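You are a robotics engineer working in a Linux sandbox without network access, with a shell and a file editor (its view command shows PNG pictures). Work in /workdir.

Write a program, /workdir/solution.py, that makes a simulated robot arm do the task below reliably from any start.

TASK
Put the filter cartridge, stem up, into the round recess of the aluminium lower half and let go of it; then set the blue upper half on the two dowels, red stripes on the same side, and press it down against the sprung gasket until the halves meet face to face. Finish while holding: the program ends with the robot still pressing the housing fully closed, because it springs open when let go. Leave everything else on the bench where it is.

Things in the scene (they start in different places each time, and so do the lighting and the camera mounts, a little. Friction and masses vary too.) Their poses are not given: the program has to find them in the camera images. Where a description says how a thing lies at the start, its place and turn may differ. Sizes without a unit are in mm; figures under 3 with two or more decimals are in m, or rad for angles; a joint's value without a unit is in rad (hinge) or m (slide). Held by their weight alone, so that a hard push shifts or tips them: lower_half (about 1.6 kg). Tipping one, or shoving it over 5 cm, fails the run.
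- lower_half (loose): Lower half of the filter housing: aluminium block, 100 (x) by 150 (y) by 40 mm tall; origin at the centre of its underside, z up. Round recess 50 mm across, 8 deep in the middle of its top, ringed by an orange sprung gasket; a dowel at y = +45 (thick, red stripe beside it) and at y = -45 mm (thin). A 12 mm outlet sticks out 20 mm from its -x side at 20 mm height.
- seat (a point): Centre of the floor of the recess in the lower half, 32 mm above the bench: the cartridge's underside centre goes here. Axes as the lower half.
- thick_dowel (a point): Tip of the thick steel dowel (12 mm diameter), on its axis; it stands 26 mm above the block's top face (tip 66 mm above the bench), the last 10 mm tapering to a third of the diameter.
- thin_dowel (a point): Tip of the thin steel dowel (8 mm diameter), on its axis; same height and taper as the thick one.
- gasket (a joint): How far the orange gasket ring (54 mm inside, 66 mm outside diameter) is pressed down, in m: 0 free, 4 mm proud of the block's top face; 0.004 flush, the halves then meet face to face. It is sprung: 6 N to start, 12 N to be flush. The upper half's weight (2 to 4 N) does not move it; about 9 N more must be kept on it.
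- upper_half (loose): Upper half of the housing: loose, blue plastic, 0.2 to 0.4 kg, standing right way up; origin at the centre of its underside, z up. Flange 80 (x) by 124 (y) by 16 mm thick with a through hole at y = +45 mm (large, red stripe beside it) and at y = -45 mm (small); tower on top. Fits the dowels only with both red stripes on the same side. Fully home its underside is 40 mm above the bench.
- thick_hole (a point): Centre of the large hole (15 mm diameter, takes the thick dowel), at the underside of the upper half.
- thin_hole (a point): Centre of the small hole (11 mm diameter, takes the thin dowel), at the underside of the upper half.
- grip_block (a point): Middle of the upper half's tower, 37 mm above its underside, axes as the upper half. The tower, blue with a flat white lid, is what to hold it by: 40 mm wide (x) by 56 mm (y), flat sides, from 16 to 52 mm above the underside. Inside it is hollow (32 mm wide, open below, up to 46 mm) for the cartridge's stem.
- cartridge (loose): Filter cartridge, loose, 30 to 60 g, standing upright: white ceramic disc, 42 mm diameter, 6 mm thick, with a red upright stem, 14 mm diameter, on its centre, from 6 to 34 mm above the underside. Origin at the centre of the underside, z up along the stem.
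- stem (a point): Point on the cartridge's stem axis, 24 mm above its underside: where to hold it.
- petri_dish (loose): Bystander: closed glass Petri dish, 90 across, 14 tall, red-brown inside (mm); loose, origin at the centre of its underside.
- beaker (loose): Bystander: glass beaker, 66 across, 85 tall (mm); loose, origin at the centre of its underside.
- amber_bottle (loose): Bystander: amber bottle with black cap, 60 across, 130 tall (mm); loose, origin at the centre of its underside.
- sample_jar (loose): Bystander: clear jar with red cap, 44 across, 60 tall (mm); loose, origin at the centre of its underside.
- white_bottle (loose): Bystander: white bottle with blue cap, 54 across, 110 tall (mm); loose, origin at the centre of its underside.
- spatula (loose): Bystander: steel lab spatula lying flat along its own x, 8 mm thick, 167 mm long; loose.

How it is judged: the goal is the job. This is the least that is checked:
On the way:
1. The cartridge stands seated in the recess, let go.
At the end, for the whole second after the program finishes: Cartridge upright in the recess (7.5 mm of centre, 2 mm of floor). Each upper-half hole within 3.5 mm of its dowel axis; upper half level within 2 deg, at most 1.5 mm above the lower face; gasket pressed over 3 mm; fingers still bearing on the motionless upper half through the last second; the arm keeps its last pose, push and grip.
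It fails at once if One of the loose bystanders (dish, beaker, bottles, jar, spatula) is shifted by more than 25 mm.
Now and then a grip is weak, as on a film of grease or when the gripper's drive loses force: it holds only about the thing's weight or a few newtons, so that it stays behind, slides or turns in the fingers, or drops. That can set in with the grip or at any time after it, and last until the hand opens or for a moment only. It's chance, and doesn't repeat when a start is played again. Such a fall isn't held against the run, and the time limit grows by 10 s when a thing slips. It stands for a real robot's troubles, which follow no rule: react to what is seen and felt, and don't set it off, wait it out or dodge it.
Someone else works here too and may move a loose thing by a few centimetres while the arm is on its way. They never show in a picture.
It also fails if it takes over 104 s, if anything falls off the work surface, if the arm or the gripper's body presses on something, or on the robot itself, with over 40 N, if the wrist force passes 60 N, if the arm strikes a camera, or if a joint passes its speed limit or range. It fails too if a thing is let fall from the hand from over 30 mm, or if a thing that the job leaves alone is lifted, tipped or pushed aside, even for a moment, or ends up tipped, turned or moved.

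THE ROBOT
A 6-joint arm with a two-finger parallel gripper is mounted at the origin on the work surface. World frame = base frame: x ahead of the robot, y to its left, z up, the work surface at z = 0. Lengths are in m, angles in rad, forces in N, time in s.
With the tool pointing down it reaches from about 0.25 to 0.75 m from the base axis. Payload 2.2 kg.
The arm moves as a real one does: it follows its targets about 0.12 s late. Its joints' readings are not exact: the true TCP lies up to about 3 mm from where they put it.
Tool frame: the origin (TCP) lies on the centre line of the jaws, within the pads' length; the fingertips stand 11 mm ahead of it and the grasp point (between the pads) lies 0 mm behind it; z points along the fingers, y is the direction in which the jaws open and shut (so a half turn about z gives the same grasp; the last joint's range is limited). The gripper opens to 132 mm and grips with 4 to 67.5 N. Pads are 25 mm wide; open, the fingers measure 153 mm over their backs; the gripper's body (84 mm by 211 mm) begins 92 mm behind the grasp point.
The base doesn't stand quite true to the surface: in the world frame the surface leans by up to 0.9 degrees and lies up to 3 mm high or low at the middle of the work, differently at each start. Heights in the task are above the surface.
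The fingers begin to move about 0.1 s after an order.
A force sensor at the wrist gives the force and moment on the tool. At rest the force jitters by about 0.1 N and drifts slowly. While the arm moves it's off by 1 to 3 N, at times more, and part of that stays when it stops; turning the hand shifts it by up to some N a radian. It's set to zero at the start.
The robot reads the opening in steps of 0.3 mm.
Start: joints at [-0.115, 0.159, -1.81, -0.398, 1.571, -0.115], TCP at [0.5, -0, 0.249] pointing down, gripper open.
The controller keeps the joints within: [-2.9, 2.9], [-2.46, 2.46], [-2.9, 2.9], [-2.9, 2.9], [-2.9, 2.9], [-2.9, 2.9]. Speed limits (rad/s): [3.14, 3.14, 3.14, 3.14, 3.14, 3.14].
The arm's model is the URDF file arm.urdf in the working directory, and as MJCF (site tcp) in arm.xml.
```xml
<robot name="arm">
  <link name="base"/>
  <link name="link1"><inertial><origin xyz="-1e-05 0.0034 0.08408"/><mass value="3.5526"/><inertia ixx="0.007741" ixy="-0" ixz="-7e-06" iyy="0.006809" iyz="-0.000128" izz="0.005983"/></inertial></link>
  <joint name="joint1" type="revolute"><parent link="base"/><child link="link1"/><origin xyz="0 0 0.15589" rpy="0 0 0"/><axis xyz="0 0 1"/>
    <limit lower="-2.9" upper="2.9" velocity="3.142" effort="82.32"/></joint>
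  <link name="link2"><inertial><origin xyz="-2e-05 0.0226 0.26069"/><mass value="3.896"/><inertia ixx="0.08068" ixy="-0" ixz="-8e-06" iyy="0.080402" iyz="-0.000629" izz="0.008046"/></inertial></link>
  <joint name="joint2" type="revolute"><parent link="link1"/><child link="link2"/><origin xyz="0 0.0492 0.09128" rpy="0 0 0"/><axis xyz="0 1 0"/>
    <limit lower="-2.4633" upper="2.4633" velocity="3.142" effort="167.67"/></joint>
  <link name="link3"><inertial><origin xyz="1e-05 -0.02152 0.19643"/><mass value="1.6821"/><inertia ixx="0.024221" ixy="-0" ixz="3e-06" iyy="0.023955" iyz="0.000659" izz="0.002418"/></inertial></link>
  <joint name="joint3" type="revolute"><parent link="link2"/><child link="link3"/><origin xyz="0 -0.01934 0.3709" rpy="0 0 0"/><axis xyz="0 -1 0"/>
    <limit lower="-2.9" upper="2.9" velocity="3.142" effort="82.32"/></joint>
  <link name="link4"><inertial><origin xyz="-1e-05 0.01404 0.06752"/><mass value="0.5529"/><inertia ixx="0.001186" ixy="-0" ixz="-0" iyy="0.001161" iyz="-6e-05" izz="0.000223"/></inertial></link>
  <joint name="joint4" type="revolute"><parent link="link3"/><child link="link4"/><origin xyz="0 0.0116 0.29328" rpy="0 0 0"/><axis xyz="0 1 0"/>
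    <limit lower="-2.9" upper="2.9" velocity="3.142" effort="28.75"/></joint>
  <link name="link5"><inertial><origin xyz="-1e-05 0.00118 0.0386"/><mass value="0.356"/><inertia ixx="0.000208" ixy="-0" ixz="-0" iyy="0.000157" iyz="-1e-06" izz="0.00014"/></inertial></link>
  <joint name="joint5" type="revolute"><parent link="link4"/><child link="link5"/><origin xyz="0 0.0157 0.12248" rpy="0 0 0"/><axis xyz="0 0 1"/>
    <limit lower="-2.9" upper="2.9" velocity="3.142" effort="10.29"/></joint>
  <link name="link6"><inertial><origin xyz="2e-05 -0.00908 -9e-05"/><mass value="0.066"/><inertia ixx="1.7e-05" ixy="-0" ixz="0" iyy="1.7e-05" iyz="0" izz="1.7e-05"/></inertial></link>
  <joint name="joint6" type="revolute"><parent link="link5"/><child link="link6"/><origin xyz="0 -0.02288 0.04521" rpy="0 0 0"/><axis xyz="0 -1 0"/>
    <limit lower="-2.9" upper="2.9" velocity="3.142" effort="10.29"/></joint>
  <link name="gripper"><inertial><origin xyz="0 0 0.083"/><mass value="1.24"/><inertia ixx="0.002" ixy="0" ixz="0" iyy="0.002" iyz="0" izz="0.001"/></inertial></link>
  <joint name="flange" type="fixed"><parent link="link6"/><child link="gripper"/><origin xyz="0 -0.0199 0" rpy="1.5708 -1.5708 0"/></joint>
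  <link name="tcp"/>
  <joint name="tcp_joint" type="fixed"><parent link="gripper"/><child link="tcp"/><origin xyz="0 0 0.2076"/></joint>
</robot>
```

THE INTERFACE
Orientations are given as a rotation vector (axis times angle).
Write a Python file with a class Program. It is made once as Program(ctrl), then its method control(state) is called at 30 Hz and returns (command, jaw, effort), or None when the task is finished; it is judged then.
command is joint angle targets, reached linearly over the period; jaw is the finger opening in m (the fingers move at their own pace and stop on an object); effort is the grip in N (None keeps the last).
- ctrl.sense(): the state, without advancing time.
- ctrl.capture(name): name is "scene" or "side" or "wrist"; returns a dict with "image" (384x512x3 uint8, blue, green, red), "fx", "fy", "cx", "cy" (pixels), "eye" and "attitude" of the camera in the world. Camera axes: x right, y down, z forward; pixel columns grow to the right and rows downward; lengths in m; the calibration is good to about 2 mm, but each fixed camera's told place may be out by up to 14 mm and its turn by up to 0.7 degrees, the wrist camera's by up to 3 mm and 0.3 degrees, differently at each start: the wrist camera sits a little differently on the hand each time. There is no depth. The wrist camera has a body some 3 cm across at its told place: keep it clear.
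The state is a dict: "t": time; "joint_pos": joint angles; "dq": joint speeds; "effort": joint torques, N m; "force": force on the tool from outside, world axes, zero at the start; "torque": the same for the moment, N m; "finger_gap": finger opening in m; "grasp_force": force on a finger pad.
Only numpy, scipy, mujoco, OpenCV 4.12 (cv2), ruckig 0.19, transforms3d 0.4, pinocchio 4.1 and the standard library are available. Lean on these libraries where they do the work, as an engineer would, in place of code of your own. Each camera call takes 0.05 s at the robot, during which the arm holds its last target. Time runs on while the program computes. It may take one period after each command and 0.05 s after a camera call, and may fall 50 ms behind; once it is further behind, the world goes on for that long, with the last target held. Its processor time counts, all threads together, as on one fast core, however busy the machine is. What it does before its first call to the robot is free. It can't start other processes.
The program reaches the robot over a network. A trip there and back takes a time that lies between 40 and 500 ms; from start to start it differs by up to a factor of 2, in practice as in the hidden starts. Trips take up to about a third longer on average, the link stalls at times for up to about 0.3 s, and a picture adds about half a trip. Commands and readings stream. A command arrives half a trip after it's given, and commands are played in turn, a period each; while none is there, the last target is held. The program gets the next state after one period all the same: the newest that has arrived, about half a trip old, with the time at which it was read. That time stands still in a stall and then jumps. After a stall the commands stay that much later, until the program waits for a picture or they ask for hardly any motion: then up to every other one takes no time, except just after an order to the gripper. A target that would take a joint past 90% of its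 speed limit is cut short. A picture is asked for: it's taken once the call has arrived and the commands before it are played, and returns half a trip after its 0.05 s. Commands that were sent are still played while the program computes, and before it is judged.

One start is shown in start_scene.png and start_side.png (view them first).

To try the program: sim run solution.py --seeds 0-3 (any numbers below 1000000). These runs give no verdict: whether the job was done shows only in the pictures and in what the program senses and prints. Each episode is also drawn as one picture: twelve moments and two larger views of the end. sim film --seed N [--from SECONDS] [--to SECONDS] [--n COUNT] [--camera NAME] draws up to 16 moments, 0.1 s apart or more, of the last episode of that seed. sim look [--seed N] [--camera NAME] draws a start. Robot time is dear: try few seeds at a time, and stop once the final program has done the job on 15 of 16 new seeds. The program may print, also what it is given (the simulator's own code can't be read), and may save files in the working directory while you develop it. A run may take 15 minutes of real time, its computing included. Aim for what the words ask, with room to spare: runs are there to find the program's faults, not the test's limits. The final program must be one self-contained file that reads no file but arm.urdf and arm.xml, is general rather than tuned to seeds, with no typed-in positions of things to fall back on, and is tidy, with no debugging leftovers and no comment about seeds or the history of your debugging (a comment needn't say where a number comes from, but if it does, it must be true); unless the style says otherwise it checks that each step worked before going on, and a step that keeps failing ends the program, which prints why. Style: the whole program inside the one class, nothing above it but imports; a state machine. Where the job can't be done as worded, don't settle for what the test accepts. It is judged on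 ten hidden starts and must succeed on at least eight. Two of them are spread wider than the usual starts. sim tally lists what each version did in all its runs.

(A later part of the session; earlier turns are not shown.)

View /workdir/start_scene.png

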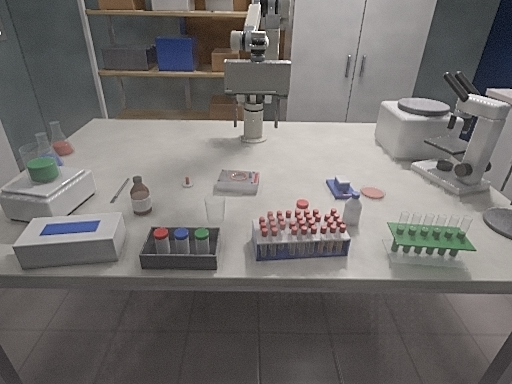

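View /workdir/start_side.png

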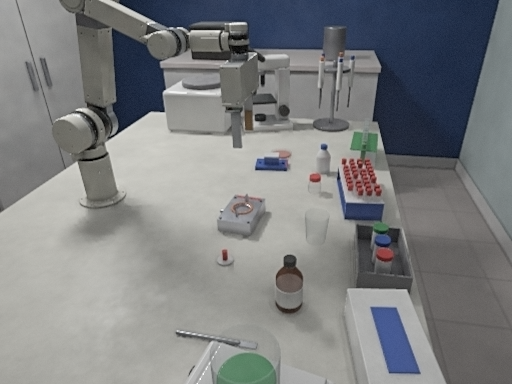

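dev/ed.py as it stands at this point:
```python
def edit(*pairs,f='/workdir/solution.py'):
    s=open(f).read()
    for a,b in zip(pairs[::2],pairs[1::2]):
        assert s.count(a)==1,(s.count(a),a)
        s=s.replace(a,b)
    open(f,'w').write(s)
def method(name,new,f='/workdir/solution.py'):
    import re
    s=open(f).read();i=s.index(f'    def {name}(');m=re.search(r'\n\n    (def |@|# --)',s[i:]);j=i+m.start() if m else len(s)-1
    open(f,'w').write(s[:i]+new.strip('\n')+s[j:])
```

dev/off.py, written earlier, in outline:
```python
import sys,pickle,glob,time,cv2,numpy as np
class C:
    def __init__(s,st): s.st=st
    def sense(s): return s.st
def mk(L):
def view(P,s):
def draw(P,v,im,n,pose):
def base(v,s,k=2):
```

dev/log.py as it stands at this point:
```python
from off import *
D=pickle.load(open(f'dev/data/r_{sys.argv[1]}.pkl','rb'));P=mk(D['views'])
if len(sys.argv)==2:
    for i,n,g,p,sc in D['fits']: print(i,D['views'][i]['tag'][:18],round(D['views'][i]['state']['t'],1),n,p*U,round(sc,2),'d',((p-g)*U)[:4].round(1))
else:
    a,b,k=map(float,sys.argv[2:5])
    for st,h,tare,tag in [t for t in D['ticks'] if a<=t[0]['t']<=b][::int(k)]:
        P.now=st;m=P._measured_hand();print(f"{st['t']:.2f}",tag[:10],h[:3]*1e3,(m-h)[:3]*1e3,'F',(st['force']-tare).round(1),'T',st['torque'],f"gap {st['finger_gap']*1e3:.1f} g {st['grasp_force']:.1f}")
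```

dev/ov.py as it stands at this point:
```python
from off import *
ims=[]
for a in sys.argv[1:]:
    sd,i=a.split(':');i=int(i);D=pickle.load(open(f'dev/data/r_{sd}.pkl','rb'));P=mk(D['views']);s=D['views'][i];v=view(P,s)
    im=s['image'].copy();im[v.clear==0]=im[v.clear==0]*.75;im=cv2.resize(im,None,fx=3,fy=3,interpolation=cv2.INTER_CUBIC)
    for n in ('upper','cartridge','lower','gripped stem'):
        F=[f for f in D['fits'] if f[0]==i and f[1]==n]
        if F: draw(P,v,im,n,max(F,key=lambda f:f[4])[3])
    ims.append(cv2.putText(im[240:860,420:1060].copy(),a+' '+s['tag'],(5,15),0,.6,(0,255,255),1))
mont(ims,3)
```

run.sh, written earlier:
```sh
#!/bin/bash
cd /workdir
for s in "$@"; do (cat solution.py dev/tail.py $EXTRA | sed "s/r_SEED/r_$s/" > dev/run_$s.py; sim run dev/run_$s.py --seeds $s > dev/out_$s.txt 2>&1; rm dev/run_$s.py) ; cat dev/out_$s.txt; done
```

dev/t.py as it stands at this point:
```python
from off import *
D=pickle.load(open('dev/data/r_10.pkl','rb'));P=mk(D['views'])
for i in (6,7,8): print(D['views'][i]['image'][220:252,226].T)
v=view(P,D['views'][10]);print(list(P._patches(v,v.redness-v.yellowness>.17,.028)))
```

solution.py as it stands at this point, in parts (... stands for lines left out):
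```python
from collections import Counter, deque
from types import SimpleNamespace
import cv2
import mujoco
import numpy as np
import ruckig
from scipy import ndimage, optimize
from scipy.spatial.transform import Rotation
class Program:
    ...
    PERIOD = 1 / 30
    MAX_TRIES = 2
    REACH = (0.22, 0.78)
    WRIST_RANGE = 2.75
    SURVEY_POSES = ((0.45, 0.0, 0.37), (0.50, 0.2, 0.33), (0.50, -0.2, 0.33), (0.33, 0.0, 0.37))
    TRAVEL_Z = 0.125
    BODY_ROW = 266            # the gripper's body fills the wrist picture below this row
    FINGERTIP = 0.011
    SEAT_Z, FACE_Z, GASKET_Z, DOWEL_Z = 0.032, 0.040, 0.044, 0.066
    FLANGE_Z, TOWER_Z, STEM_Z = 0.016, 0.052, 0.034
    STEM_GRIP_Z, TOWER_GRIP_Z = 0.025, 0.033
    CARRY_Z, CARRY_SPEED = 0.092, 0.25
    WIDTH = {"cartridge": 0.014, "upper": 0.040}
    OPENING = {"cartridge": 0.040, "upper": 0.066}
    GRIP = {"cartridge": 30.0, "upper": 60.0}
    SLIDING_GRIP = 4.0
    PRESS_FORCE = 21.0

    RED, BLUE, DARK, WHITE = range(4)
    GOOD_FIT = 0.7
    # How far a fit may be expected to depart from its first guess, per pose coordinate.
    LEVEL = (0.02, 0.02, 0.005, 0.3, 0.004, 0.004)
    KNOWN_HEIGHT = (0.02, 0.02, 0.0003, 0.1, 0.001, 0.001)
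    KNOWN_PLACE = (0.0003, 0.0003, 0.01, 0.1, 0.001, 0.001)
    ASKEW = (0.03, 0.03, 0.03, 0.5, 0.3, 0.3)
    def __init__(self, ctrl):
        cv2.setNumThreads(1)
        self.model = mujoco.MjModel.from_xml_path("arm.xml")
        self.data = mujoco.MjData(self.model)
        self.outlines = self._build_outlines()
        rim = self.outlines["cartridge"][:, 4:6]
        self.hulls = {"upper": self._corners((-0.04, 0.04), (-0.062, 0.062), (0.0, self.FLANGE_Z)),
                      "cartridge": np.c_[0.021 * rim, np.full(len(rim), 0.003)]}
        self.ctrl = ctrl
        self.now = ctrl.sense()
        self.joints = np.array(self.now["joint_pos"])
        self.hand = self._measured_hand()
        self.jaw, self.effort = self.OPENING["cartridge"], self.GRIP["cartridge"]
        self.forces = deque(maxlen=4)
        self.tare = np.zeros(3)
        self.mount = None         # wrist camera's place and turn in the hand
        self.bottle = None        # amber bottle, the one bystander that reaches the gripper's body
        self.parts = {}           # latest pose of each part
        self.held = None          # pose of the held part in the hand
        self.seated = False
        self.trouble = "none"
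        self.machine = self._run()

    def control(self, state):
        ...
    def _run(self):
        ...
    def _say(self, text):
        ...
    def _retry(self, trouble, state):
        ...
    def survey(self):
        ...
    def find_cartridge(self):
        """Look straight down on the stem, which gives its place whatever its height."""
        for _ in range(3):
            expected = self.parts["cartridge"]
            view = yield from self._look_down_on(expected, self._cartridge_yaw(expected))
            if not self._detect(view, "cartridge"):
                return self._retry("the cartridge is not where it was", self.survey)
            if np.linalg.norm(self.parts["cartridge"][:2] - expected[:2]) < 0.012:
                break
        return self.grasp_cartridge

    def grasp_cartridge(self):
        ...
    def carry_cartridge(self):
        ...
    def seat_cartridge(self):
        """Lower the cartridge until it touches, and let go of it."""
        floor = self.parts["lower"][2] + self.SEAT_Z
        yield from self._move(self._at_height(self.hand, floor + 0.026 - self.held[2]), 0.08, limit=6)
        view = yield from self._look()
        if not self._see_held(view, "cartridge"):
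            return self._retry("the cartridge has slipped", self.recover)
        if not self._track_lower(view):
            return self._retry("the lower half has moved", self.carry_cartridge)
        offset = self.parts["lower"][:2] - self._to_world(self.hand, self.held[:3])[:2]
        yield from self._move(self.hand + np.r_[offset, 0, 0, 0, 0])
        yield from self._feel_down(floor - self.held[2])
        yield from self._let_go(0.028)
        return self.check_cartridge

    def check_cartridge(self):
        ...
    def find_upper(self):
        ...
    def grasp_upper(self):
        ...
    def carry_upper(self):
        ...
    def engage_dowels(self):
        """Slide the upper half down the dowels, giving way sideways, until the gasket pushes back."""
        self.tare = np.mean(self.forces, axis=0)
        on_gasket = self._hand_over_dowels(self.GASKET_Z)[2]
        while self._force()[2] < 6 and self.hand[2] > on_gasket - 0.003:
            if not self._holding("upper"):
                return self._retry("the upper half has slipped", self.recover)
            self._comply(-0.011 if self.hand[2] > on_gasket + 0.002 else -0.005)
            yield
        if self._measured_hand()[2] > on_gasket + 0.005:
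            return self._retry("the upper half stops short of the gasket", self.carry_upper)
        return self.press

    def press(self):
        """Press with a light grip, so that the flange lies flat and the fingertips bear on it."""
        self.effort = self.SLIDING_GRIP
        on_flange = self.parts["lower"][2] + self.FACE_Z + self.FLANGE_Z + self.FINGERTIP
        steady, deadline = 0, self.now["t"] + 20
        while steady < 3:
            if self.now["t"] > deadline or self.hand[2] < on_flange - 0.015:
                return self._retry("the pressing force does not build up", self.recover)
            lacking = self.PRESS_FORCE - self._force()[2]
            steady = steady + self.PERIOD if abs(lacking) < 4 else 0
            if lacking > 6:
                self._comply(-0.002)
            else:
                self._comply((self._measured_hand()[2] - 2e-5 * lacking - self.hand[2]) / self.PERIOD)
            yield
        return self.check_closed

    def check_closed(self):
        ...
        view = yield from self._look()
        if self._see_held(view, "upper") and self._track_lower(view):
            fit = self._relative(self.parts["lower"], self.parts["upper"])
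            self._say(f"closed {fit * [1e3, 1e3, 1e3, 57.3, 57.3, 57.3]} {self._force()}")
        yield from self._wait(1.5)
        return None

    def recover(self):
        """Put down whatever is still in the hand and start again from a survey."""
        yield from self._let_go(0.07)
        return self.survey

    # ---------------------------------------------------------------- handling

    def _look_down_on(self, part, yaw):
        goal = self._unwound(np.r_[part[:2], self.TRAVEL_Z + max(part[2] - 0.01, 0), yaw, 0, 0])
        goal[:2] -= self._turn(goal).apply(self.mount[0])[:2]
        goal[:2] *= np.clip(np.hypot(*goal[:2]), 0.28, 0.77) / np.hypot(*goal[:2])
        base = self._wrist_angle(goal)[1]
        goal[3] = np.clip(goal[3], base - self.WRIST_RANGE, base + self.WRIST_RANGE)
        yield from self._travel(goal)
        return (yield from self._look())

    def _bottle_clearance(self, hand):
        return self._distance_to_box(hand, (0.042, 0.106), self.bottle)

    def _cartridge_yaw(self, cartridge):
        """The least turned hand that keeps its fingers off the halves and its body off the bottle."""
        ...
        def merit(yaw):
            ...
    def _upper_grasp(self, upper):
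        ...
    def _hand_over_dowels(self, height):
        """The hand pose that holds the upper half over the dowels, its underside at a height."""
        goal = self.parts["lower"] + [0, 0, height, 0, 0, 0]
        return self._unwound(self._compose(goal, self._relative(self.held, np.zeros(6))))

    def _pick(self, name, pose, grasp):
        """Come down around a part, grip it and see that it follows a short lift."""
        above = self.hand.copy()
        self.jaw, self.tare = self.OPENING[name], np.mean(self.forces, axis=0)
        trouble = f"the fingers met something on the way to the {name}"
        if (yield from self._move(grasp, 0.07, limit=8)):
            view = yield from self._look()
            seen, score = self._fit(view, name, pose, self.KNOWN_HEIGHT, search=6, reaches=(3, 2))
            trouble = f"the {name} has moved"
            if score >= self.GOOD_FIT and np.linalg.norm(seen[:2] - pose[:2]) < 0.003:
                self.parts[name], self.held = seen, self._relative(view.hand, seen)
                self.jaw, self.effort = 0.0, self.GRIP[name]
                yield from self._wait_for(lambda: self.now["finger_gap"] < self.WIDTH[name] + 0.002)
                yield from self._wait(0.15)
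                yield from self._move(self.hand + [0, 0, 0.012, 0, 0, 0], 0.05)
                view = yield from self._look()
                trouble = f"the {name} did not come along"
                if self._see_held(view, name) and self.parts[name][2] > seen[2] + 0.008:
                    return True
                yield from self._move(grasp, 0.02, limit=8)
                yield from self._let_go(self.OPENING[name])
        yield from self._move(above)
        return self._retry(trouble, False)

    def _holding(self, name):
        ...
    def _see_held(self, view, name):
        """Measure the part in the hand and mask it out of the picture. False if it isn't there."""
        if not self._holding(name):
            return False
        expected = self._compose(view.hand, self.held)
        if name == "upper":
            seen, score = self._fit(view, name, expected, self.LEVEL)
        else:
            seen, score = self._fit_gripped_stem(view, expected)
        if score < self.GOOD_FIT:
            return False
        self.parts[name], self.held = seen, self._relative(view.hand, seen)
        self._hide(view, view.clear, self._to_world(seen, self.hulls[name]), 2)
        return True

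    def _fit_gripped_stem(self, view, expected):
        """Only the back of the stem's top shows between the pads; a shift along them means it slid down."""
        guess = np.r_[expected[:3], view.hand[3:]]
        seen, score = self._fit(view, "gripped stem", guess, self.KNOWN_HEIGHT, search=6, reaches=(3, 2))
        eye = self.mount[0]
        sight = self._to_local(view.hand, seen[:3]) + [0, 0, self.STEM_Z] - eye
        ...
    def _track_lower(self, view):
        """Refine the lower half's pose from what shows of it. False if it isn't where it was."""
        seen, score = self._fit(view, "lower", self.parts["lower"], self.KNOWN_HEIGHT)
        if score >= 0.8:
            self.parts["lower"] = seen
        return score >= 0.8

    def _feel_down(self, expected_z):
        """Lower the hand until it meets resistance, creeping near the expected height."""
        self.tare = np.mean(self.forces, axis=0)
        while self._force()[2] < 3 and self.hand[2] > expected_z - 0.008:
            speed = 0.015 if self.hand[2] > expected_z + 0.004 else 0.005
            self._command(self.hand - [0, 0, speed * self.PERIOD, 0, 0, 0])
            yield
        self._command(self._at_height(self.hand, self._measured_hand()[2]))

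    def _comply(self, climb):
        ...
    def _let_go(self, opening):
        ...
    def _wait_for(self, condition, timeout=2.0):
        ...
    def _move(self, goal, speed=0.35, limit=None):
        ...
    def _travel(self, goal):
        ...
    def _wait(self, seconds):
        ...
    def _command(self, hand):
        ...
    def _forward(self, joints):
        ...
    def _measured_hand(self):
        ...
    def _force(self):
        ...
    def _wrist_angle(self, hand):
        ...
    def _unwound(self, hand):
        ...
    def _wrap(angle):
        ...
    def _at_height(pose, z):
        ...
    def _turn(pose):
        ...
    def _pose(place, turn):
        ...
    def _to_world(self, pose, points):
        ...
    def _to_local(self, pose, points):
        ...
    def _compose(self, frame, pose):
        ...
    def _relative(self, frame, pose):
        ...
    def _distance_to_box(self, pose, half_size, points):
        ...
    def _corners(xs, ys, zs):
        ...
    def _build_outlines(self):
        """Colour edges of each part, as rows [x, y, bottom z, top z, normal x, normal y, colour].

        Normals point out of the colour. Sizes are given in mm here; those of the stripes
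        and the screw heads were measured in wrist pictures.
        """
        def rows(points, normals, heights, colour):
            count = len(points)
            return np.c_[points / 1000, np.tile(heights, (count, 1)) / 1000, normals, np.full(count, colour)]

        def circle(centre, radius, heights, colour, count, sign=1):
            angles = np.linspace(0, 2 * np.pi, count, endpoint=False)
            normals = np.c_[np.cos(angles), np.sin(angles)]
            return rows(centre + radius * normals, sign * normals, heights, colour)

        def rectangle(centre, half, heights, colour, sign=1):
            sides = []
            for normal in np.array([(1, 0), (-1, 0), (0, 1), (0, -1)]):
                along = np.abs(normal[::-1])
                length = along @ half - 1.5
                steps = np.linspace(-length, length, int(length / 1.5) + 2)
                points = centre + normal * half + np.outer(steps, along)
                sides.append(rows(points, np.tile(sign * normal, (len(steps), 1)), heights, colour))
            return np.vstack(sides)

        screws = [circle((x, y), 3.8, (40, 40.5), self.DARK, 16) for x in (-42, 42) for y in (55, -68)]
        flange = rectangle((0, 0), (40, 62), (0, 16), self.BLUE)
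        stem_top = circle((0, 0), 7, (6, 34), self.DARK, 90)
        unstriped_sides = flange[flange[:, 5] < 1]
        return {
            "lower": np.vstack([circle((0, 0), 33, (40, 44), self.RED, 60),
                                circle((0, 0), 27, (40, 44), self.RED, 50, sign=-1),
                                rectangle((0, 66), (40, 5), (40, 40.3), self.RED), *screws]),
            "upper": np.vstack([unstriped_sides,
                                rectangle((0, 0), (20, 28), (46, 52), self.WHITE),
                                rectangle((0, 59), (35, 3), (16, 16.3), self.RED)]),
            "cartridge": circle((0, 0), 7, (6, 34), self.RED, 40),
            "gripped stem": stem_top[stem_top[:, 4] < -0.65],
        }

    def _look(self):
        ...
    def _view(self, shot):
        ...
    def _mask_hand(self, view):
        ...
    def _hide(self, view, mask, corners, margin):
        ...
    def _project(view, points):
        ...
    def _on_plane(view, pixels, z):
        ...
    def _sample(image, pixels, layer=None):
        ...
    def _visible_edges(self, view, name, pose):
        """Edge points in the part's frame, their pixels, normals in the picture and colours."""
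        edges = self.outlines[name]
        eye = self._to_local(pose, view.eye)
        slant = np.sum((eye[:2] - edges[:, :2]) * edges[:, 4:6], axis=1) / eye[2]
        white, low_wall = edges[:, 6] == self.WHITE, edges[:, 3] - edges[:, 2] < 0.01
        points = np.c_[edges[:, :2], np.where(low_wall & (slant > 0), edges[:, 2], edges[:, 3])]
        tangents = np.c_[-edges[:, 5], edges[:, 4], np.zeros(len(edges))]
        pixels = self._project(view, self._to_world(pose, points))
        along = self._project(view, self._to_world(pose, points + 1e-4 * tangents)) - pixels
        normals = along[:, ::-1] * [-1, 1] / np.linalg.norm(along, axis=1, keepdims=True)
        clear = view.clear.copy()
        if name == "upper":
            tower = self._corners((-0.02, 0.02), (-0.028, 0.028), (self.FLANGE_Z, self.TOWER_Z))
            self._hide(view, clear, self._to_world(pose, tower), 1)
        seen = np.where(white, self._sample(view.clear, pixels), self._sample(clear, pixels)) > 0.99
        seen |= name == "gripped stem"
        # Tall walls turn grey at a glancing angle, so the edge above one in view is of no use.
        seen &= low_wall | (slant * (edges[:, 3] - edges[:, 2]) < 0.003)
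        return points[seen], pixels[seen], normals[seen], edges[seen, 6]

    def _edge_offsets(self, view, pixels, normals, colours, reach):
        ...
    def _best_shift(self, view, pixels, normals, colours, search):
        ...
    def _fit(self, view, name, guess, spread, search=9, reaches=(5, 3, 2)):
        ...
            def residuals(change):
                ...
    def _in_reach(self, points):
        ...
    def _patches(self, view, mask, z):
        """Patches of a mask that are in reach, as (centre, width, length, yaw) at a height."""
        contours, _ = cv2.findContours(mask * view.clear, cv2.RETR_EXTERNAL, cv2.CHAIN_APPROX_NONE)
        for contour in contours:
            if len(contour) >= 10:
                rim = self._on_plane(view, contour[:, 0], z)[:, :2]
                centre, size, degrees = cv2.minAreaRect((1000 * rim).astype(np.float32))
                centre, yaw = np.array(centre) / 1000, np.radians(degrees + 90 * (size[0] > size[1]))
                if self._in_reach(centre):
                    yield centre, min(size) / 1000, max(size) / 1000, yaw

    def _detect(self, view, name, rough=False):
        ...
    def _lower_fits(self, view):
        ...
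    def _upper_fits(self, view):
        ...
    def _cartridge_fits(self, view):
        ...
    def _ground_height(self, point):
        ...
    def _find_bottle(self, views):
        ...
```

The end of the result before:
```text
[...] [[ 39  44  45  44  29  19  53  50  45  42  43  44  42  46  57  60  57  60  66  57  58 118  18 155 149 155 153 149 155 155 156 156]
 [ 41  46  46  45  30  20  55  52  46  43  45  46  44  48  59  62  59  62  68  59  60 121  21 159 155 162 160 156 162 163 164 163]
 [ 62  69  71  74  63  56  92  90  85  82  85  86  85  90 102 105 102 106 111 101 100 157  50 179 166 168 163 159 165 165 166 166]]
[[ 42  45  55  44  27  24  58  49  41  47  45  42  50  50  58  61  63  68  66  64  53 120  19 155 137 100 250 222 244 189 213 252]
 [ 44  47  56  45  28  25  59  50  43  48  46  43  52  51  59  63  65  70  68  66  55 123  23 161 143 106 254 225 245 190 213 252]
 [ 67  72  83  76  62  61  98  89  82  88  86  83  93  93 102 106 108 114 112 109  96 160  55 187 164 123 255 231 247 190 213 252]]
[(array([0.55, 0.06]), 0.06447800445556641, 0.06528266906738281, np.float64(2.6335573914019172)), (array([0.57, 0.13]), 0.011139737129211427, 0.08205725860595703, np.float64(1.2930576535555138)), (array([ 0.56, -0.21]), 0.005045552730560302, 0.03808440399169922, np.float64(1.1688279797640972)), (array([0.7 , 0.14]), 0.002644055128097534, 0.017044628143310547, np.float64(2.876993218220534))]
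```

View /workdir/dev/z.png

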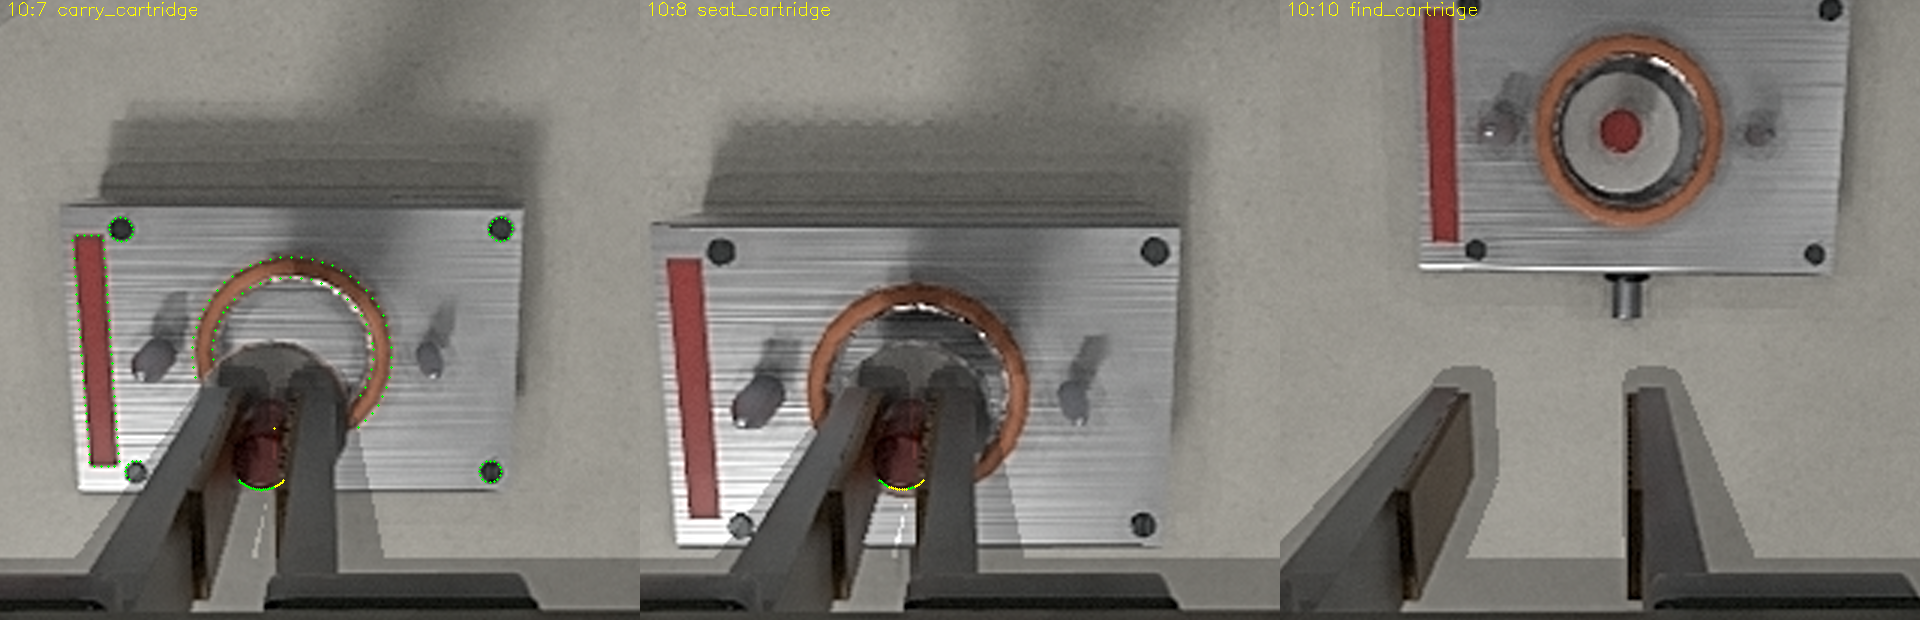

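```bash
cd /workdir; cat > dev/t.py <<'E'
from ed import *
edit('''            "gripped stem": stem_top[stem_top[:, 4] < -0.65],
''','','''        stem_top = circle((0, 0), 7, (6, 34), self.DARK, 90)
''','','''        seen |= name == "gripped stem"
''','','cv2.RETR_EXTERNAL','cv2.RETR_LIST',
'''            seen, score = self._fit(view, name, expected, self.LEVEL)
        else:
            seen, score = self._fit_gripped_stem(view, expected)
''','''            seen, score = self._fit_upper(view, self._compose(view.hand, self.held))
        else:
            seen, score = self._fit_gripped_stem(view)
''','''        expected = self._compose(view.hand, self.held)
''','',
'''        self.seated = False
''','''        self.homes = {}           # hand pose that first gripped each part, a free place to put it back
        self.seated = False
''',
'''                self.jaw, self.effort = 0.0,''','''                self.homes.setdefault(name, grasp)
                self.jaw, self.effort = 0.0,''',
'''    SLIDING_GRIP''','''    LANDING_GRIP = {"cartridge": 6.0, "upper": 16.0}    # slides before a bump gets hard
    SLIDING_GRIP''',
'self._feel_down(floor - self.held[2])','self._feel_down("cartridge", floor - self.held[2])',
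'def _feel_down(self, expected_z)','def _feel_down(self, name, expected_z)',
'''height."""
        self.tare = np.mean(self.forces, axis=0)''','''height."""
        self.tare, self.effort = np.mean(self.forces, axis=0), self.LANDING_GRIP[name]''',
'''back."""
        self.tare = np.mean(self.forces, axis=0)''','''back."""
        self.tare, self.effort = np.mean(self.forces, axis=0), self.LANDING_GRIP["upper"]''')
method('_fit_gripped_stem','''
    def _fit_upper(self, view, expected):
        """Fit the upper half near a pose, letting it lean only if it doesn't fit otherwise."""
        fit = self._fit(view, "upper", expected, self.LEVEL)
        if fit[1] < 0.9:
            askew = self._fit(view, "upper", expected, self.ASKEW, reaches=(14, 9, 5, 3, 2))
            if askew[1] > fit[1] + 0.08:
                return askew
        return fit

    def _fit_gripped_stem(self, view):
        """The pads hide the stem's edges, so match its red patch: across the jaws and down them."""
        rim = self.outlines["cartridge"][:, 4:6]
        heights = np.where(rim[:, 0] > 0, 0.006, self.STEM_Z)
        places = self._corners((self.held[0],), np.arange(-0.005, 0.005, 0.00025), np.arange(-0.045, -0.016, 0.0005))
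        red = np.clip(view.redness - view.yellowness, 0, 0.25) / 0.25
        inside, outside = (
            self._sample(red, self._project(view, self._to_world(view.hand, points.reshape(-1, 3))))
            for points in (places[:, None] + np.c_[radius * rim, heights] for radius in (0.0055, 0.0085)))
        contrast = (inside - outside).reshape(len(places), -1).mean(axis=1)
        return self._compose(view.hand, np.r_[places[contrast.argmax()], 0, 0, 0]), contrast.max() / 0.15
''')
method('recover','''
    def recover(self):
        """Put back whatever is still in the hand and start again from a survey."""
        name = "upper" if self.seated else "cartridge"
        if self.now["finger_gap"] > 0.005:
            self.effort, home = self.GRIP[name], self.homes[name]
            clear_z = self.parts["lower"][2] + self.CARRY_Z + self.TOWER_Z
            yield from self._move(self._at_height(self.hand, clear_z), 0.08)
            yield from self._move(self._at_height(home, clear_z), self.CARRY_SPEED)
            if self.now["finger_gap"] > 0.005:
                yield from self._move(self._at_height(home, home[2] + 0.045), self.CARRY_SPEED)
                yield from self._wait(0.5)
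                yield from self._feel_down(name, home[2])
        yield from self._let_go(self.OPENING[name])
        return self.survey
''')
E
python dev/t.py; cat > dev/t.py <<'E'
from off import *
D=pickle.load(open('dev/data/r_10.pkl','rb'));P=mk(D['views'])
v=view(P,D['views'][5]);P.held=P._relative(v.hand,[f for f in D['fits'] if f[0]==5][0][3]);h=P.held
for i in (6,7,8):
    v=view(P,D['views'][i]);t=time.time();print(P._fit_gripped_stem(v)[1],time.time()-t,P._see_held(v,'cartridge'),h*U,P.held*U)
E
python dev/t.py
```

```text
4.163843625649663 0.010724544525146484 True [ -0.47   0.53 -25.49   0.03   0.01   0.07] [ -0.47   4.5  -26.5   -0.    -0.     0.  ]
3.8301494607287365 0.008240222930908203 True [ -0.47   0.53 -25.49   0.03   0.01   0.07] [ -0.47   4.25 -25.    -0.    -0.     0.  ]
3.6986704828320582 0.008357048034667969 True [ -0.47   0.53 -25.49   0.03   0.01   0.07] [ -0.47   4.25 -25.     0.    -0.    -0.  ]
```

```bash
cd /workdir; python - <<'E'
import sys;sys.path.insert(0,'dev')
from ed import *
edit('''        heights = np.where(rim''','''        rim = rim[np.abs(rim[:, 1]) < 0.6]
        heights = np.where(rim''','contrast.max() / 0.15','contrast.max() / 0.25')
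E
python dev/t.py;  dev/run.sh 10; python dev/log.py 10 | tail -n +9
```

```text
3.247690990857345 0.004156351089477539 True [ -0.47   0.53 -25.49   0.03   0.01   0.07] [ -0.47   2.75 -24.5   -0.    -0.     0.  ]
3.0252459538392342 0.003862619400024414 True [ -0.47   0.53 -25.49   0.03   0.01   0.07] [ -0.47   2.75 -24.5   -0.    -0.     0.  ]
2.9412620705213315 0.0037965774536132812 True [ -0.47   0.53 -25.49   0.03   0.01   0.07] [ -0.47   2.75 -24.     0.    -0.    -0.  ]
seed 10: ran (42.31 s, 0.23 s of it while the program computed)
  peaks (forces smoothed over 0.04 s; joint_speed as a share of its limit): {'wrist_N': 15.86, 'joint_speed': 0.48}
  printed:
    [  0.0 s] #0 survey
    [  1.4 s] #3 find_cartridge
    [  3.9 s] #4 grasp_cartridge
    [  8.1 s] #7 carry_cartridge
    [ 10.7 s] #8 seat_cartridge
    [ 15.2 s] #9 check_cartridge
    [ 17.2 s] #10 cartridge seated, 1.7 mm off centre
    [ 17.2 s] #10 find_upper
    [ 19.5 s] #11 grasp_upper
    [ 24.5 s] #14 carry_upper
    [ 29.5 s] #16 engage_dowels
    [ 33.0 s] #16 press
    [ 38.8 s] #16 check_closed
    [ 39.4 s] #17 closed [ 0.32  0.8  40.02 -0.13  0.2  -0.16] [-1.66 -0.24 19.57]
seed 10 drawn, picture: /workdir/pics/film_7_10.png
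1 run
4 grasp_cartridge 5.2 cartridge [396.85 194.01   0.68  -0.     0.    -0.  ] 1.0 d [-0.  -0.   1.3 -0. ]
5 grasp_cartridge 6.6 cartridge [396.67 194.15   0.67  -0.     0.    -0.  ] 1.0 d [-0.2  0.1 -0.   0. ]
7 carry_cartridge 10.5 lower [552.35  61.45  -0.53 -15.96  -0.     0.02] 1.0 d [ 2.  -0.6  0.  -0. ]
8 seat_cartridge 12.0 lower [552.43  61.44  -0.44 -15.97  -0.     0.03] 1.0 d [ 0.1 -0.   0.1 -0. ]
9 check_cartridge 17.2 lower [551.42  61.08  -1.37 -16.16   0.01   0.02] 1.0 d [-0.6  1.1 -0.9 -1.2]
9 check_cartridge 17.2 lower [551.48  61.3   -2.34 -16.65   0.08  -0.04] 0.99 d [-0.5  1.3 -1.9  6.4]
9 check_cartridge 17.2 lower [551.36  61.03  -4.34  -7.49  -0.    -0.  ] 0.53 d [-0.6  1.  -3.9 -0.5]
9 check_cartridge 17.2 cartridge [553.09  60.58  30.6    0.    -0.     0.  ] 1.0 d [-0.3 -0.1 -0.   0. ]
10 find_upper 19.5 upper [ 597.56 -175.56   -3.59  154.23    0.11    0.22] 1.0 d [-0.2 -0.3 -3.6  0.1]
10 find_upper 19.5 upper [ 597.51 -175.64   -3.03  334.24    0.08    0.26] 0.67 d [-0.3 -0.4 -3.   0.1]
11 grasp_upper 21.4 upper [ 597.68 -174.44   -4.24  154.24    0.17    0.44] 1.0 d [ 0.1  1.1 -0.6  0. ]
12 grasp_upper 22.9 upper [ 597.73 -174.58   -4.16  154.15    0.17    0.44] 1.0 d [ 0.  -0.1  0.1 -0.1]
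13 grasp_upper 24.5 upper [ 597.92 -174.77    6.19  154.35    0.23    0.61] 1.0 d [ 1.7 -0.8 -0.3  0.2]
14 carry_upper 28.4 upper [551.99  61.33  92.58 -16.38   0.14  -0.01] 0.81 d [-0.2  0.3  1.  -0.1]
14 carry_upper 28.4 upper [551.73  60.84  92.57 -16.41  -0.21   0.44] 1.0 d [-0.4 -0.2  1.  -0.2]
14 carry_upper 28.4 lower [548.91  57.34  -1.37 -16.06   0.01   0.02] 1.0 d [-2.5 -3.7 -0.   0.1]
15 carry_upper 29.4 upper [549.09  58.24  73.47 -16.09   0.09  -0.05] 0.91 d [-0.1 -0.  -0.2 -0.1]
15 carry_upper 29.4 lower [548.93  57.32  -1.37 -16.07   0.01   0.02] 1.0 d [ 0. -0. -0. -0.]
16 check_closed 39.4 upper [549.96  58.15  38.65 -16.07   0.17  -0.19] 0.77 d [-0.2  0.8  2.2  0. ]
16 check_closed 39.4 upper [549.51  57.98  38.01 -16.19   0.59   1.23] 0.78 d [-0.7  0.6  1.5 -0.1]
16 check_closed 39.4 lower [549.42  57.48  -1.37 -15.93   0.01   0.02] 1.0 d [0.5 0.2 0.  0.1]
```

```bash
cd /workdir; python dev/log.py 10 13.5 15.3 4; python dev/log.py 10 29.5 42 6; python dev/ov.py 10:11 10:12 10:13 10:14 10:15 10:16
```

View /workdir/dev/z.png

```text
13.53 seat_cartr [552.07  58.68  59.47] [ 0.   -0.01  4.56] F [0.2 0.2 0.4] T [-0.02  0.01 -0.01] gap 13.7 g 6.0
13.66 seat_cartr [552.07  58.68  58.47] [ 0.   -0.01  3.56] F [ 0.1 -0.1  0.1] T [-0.01  0.01 -0.  ] gap 13.7 g 6.0
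13.79 seat_cartr [552.07  58.68  57.81] [ 0.   -0.01  2.23] F [-0.1 -0.3  0. ] T [-0.01  0.01  0.  ] gap 13.7 g 6.0
13.93 seat_cartr [552.07  58.68  57.14] [-0.1  -0.01  1.42] F [ 0.1 -0.   0.1] T [-0.01  0.02  0.  ] gap 13.7 g 6.0
14.06 seat_cartr [552.07  58.68  56.47] [ 0.02 -0.01  1.52] F [-0.  -0.1  0.2] T [-0.    0.01 -0.  ] gap 13.7 g 6.0
14.19 seat_cartr [552.07  58.68  55.81] [ 0.03 -0.01  1.57] F [ 0.1 -0.2  0.1] T [-0.    0.01 -0.  ] gap 13.7 g 6.0
14.32 seat_cartr [552.07  58.68  55.14] [ 0.01 -0.01  1.54] F [-0.1  0.4  0. ] T [-0.01 -0.01 -0.01] gap 13.7 g 6.0
14.46 seat_cartr [552.07  58.68  54.47] [ 0.01 -0.01  1.53] F [-0.2 -0.1 -0.3] T [ 0.   -0.01 -0.02] gap 13.7 g 6.0
14.59 seat_cartr [552.07  58.68  53.81] [ 0.   -0.01  1.52] F [ 0.1 -0.  -0.2] T [ 0.   -0.01 -0.01] gap 13.7 g 6.0
14.72 seat_cartr [552.07  58.68  53.14] [ 0.27 -0.02  1.78] F [-0.5  0.1  2.2] T [-0.03  0.08 -0.01] gap 13.7 g 6.0
14.86 seat_cartr [552.07  58.68  54.89] [ 0.81 -0.01 -0.01] F [-0.8  0.2  5.5] T [-0.03  0.21 -0.02] gap 13.7 g 6.0
14.99 seat_cartr [552.07  58.68  54.89] [ 1.37 -0.01 -0.05] F [-1.5  0.2  8.6] T [-0.04  0.33 -0.01] gap 13.7 g 6.0
15.12 seat_cartr [552.07  58.68  54.89] [ 1.13 -0.02 -0.46] F [-0.  -0.1 -1.2] T [-0.01  0.03 -0.01] gap 18.3 g 0.0
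15.26 check_cart [552.07  58.68  55.89] [ 0.45 -0.01 -1.88] F [-0.4  0.4  0.3] T [-0.   -0.01 -0.01] gap 27.3 g 0.0
29.50 engage_dow [551.8   56.65 105.04] [-0.27  0.05  0.19] F [ 0.   0.1 -0. ] T [-0.    0.04 -0.01] gap 39.7 g 59.9
29.70 engage_dow [551.8   56.65 102.84] [-0.28 -0.02  2.3 ] F [-0.3  0.1 -0.2] T [ 0.02  0.03 -0.01] gap 40.0 g 16.0
29.90 engage_dow [551.8   56.65 100.64] [ 0.05 -0.03  3.42] F [-0.2  0.2 -0.2] T [ 0.01  0.02 -0.01] gap 40.0 g 16.0
30.10 engage_dow [551.8   56.65  98.44] [ 0.82 -0.03  3.95] F [-0.1  0.1 -0.1] T [ 0.02  0.03 -0.01] gap 40.0 g 16.0
30.30 engage_dow [551.8   56.65  96.24] [ 0.13 -0.03  3.42] F [ 0.3  0.  -0.1] T [ 0.01  0.04 -0.01] gap 40.0 g 16.0
30.50 engage_dow [551.8   56.65  94.04] [ 0.07 -0.03  3.39] F [0.1 0.2 0.3] T [ 0.    0.04 -0.01] gap 40.0 g 16.0
30.70 engage_dow [551.8   56.65  91.84] [ 0.03 -0.03  3.36] F [-0.1  0.3  0.3] T [ 0.01  0.03 -0.02] gap 40.0 g 16.0
30.90 engage_dow [551.8   56.65  89.64] [ 0.02 -0.03  3.35] F [-0.2  0.1  0. ] T [ 0.01  0.03 -0.01] gap 40.0 g 16.0
31.10 engage_dow [551.8   56.65  87.44] [ 0.01 -0.03  3.35] F [ 0.2  0.6 -0.1] T [ 0.01  0.03 -0.01] gap 40.0 g 16.0
31.30 engage_dow [551.8   56.65  85.24] [ 0.01 -0.03  3.35] F [-0.1  0.5 -0.2] T [ 0.01  0.04 -0.01] gap 40.0 g 16.0
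31.50 engage_dow [551.8   56.65  83.04] [ 0.01 -0.03  3.35] F [-0.4 -0.  -0.3] T [ 0.02  0.04 -0.01] gap 40.0 g 16.0
31.70 engage_dow [551.8   56.65  80.84] [ 0.01 -0.03  3.34] F [-0.1  0.5 -0.3] T [ 0.    0.04 -0.01] gap 40.0 g 16.0
31.89 engage_dow [551.8   56.65  78.64] [ 0.01 -0.02  3.44] F [0.3 0.1 0. ] T [0.   0.04 0.  ] gap 40.0 g 16.0
32.10 engage_dow [551.8   56.65  76.84] [-0.06 -0.03  3.04] F [-0.1 -0.1 -0. ] T [ 0.01  0.05 -0.  ] gap 40.0 g 16.0
32.30 engage_dow [551.8   56.65  75.84] [ 0.06 -0.03  2.36] F [-0.1 -0.3 -0.2] T [ 0.02  0.03 -0.  ] gap 40.0 g 16.0
32.50 engage_dow [551.8   56.65  74.84] [-0.04 -0.03  1.7 ] F [-0.3  0.2 -0.2] T [ 0.01  0.03 -0.02] gap 40.0 g 16.0
32.68 engage_dow [551.8   56.65  73.84] [ 0.03 -0.03  1.88] F [-0.3  0.2  0. ] T [ 0.    0.03 -0.02] gap 40.0 g 16.0
32.90 engage_dow [551.8   56.65  72.84] [ 0.2  -0.03  2.  ] F [-0.9 -0.   3.1] T [ 0.01  0.3  -0.02] gap 40.0 g 16.0
33.10 press [551.8   56.65  72.14] [ 0.71 -0.03  2.56] F [-2.2 -0.1  6.3] T [ 0.    0.66 -0.02] gap 40.0 g 15.9
33.30 press [551.76  56.65  71.74] [ 0.77 -0.02  1.89] F [ 0.8 -0.1  6.4] T [ 0.01 -0.15 -0.03] gap 40.0 g 4.8
33.50 press [551.76  56.65  71.34] [ 0.81 -0.04  1.46] F [0.2 0.1 6.8] T [ 0.02 -0.05 -0.04] gap 40.2 g 4.0
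33.70 press [551.76  56.65  70.94] [ 0.78 -0.03  1.49] F [ 1.8 -0.1  7.6] T [ 0.02 -0.32 -0.03] gap 40.2 g 4.0
33.90 press [551.78  56.65  70.54] [ 0.58 -0.04  1.35] F [ 2.1 -0.2  8.2] T [ 0.01 -0.4  -0.03] gap 40.2 g 4.0
34.10 press [551.82  56.65  70.14] [ 0.51 -0.03  1.18] F [ 1.9 -0.4  9.4] T [ 0.02 -0.35 -0.02] gap 40.2 g 4.0
34.30 press [551.82  56.65  69.74] [ 0.51 -0.03  1.17] F [ 1.2 -0.3 10.2] T [ 0.03 -0.23 -0.02] gap 40.2 g 4.0
34.50 press [551.82  56.65  69.34] [ 0.53 -0.03  1.21] F [ 0.9 -0.4 10.7] T [ 0.04 -0.14 -0.02] gap 40.2 g 4.0
34.70 press [551.82  56.65  68.94] [ 0.54 -0.03  1.25] F [ 0.7 -0.3 10.6] T [ 0.05 -0.06 -0.01] gap 40.2 g 4.0
34.90 press [551.82  56.65  68.54] [ 0.55 -0.02  1.29] F [ 0.2 -0.2 11.4] T [ 0.08  0.01 -0.02] gap 40.2 g 4.0
35.10 press [551.82  56.65  68.14] [ 0.54 -0.03  1.29] F [ 0.5 -0.5 10.8] T [ 0.04 -0.06 -0.02] gap 40.2 g 4.1
35.30 press [551.82  56.65  67.74] [ 0.54 -0.03  1.28] F [-0.  -0.2 11.4] T [ 0.04  0.03 -0.03] gap 40.2 g 4.1
35.50 press [551.82  56.65  67.34] [ 0.55 -0.02  1.34] F [-0.6  0.  12.8] T [ 0.05  0.24 -0.03] gap 40.2 g 4.9
35.70 press [551.8   56.65  68.51] [ 0.64 -0.03  0.1 ] F [-3.2 -0.4 17. ] T [ 0.02  1.03 -0.  ] gap 40.2 g 7.0
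35.90 press [551.67  56.65  68.55] [ 0.89 -0.02  0.04] F [-4.1 -0.5 19.1] T [0.02 1.32 0.01] gap 40.2 g 8.2
36.10 press [551.51  56.65  68.56] [ 1.05 -0.02  0.04] F [-4.1 -0.4 19. ] T [0.03 1.32 0.01] gap 40.2 g 8.2
36.30 press [551.35  56.65  68.56] [ 1.2  -0.03  0.04] F [-4.1 -0.4 19. ] T [0.02 1.31 0.01] gap 40.2 g 8.2
36.50 press [551.2   56.65  68.56] [ 1.36 -0.03  0.04] F [-4.2 -0.5 19.1] T [0.02 1.32 0.01] gap 40.2 g 8.2
36.70 press [551.06  56.65  68.56] [ 1.48 -0.02  0.03] F [-1.6 -0.3 19.5] T [ 0.05  0.71 -0.01] gap 40.2 g 8.6
36.90 press [551.05  56.65  68.57] [ 1.49 -0.02  0.03] F [-1.7 -0.3 19.6] T [ 0.05  0.71 -0.  ] gap 40.2 g 8.6
37.10 press [551.04  56.65  68.57] [ 1.5  -0.02  0.03] F [-1.6 -0.3 19.7] T [ 0.04  0.71 -0.01] gap 40.2 g 8.6
37.30 press [551.04  56.65  68.57] [ 1.5  -0.02  0.03] F [-1.6 -0.3 19.6] T [ 0.04  0.71 -0.01] gap 40.2 g 8.6
37.50 press [551.03  56.65  68.57] [ 1.51 -0.02  0.03] F [-1.6 -0.3 19.6] T [ 0.05  0.71 -0.  ] gap 40.2 g 8.6
37.70 press [551.03  56.65  68.57] [ 1.51 -0.02  0.03] F [-1.6 -0.2 19.6] T [ 0.05  0.71 -0.01] gap 40.2 g 8.6
37.90 press [551.02  56.65  68.57] [ 1.52 -0.02  0.03] F [-1.6 -0.2 19.5] T [ 0.05  0.71 -0.  ] gap 40.2 g 8.6
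38.10 press [551.01  56.65  68.57] [ 1.52 -0.02  0.03] F [-1.7 -0.3 19.6] T [ 0.05  0.7  -0.01] gap 40.2 g 8.6
38.30 press [551.01  56.65  68.57] [ 1.53 -0.02  0.03] F [-1.6 -0.2 19.7] T [ 0.05  0.71 -0.  ] gap 40.2 g 8.6
38.50 press [551.    56.65  68.57] [ 1.54 -0.02  0.03] F [-1.7 -0.2 19.6] T [ 0.04  0.71 -0.  ] gap 40.2 g 8.6
38.70 press [550.99  56.65  68.56] [ 1.54 -0.02  0.03] F [-1.6 -0.3 19.4] T [ 0.04  0.71 -0.  ] gap 40.2 g 8.6
38.90 check_clos [550.99  56.65  68.57] [ 1.55 -0.02  0.03] F [-1.6 -0.2 19.5] T [ 0.05  0.72 -0.01] gap 40.2 g 8.6
39.38 closed [ 0 [550.99  56.65  68.57] [ 1.55 -0.02  0.03] F [-1.7 -0.3 19.6] T [ 0.04  0.71 -0.  ] gap 40.2 g 8.6
39.58 closed [ 0 [550.99  56.65  68.57] [ 1.55 -0.02  0.03] F [-1.7 -0.3 19.5] T [ 0.05  0.71 -0.  ] gap 40.2 g 8.6
39.78 closed [ 0 [550.99  56.65  68.57] [ 1.55 -0.02  0.03] F [-1.6 -0.2 19.5] T [ 0.05  0.7  -0.  ] gap 40.2 g 8.6
39.98 closed [ 0 [550.99  56.65  68.57] [ 1.55 -0.02  0.03] F [-1.6 -0.3 19.6] T [ 0.04  0.71 -0.  ] gap 40.2 g 8.6
40.18 closed [ 0 [550.99  56.65  68.57] [ 1.55 -0.02  0.03] F [-1.6 -0.3 19.6] T [ 0.04  0.71 -0.01] gap 40.2 g 8.6
40.38 closed [ 0 [550.99  56.65  68.57] [ 1.55 -0.02  0.03] F [-1.6 -0.3 19.6] T [ 0.05  0.71 -0.01] gap 40.2 g 8.6
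40.58 closed [ 0 [550.99  56.65  68.57] [ 1.55 -0.02  0.03] F [-1.6 -0.3 19.6] T [0.04 0.71 0.  ] gap 40.2 g 8.6
40.78 closed [ 0 [550.99  56.65  68.57] [ 1.55 -0.03  0.03] F [-1.6 -0.3 19.7] T [ 0.05  0.71 -0.01] gap 40.2 g 8.6
```

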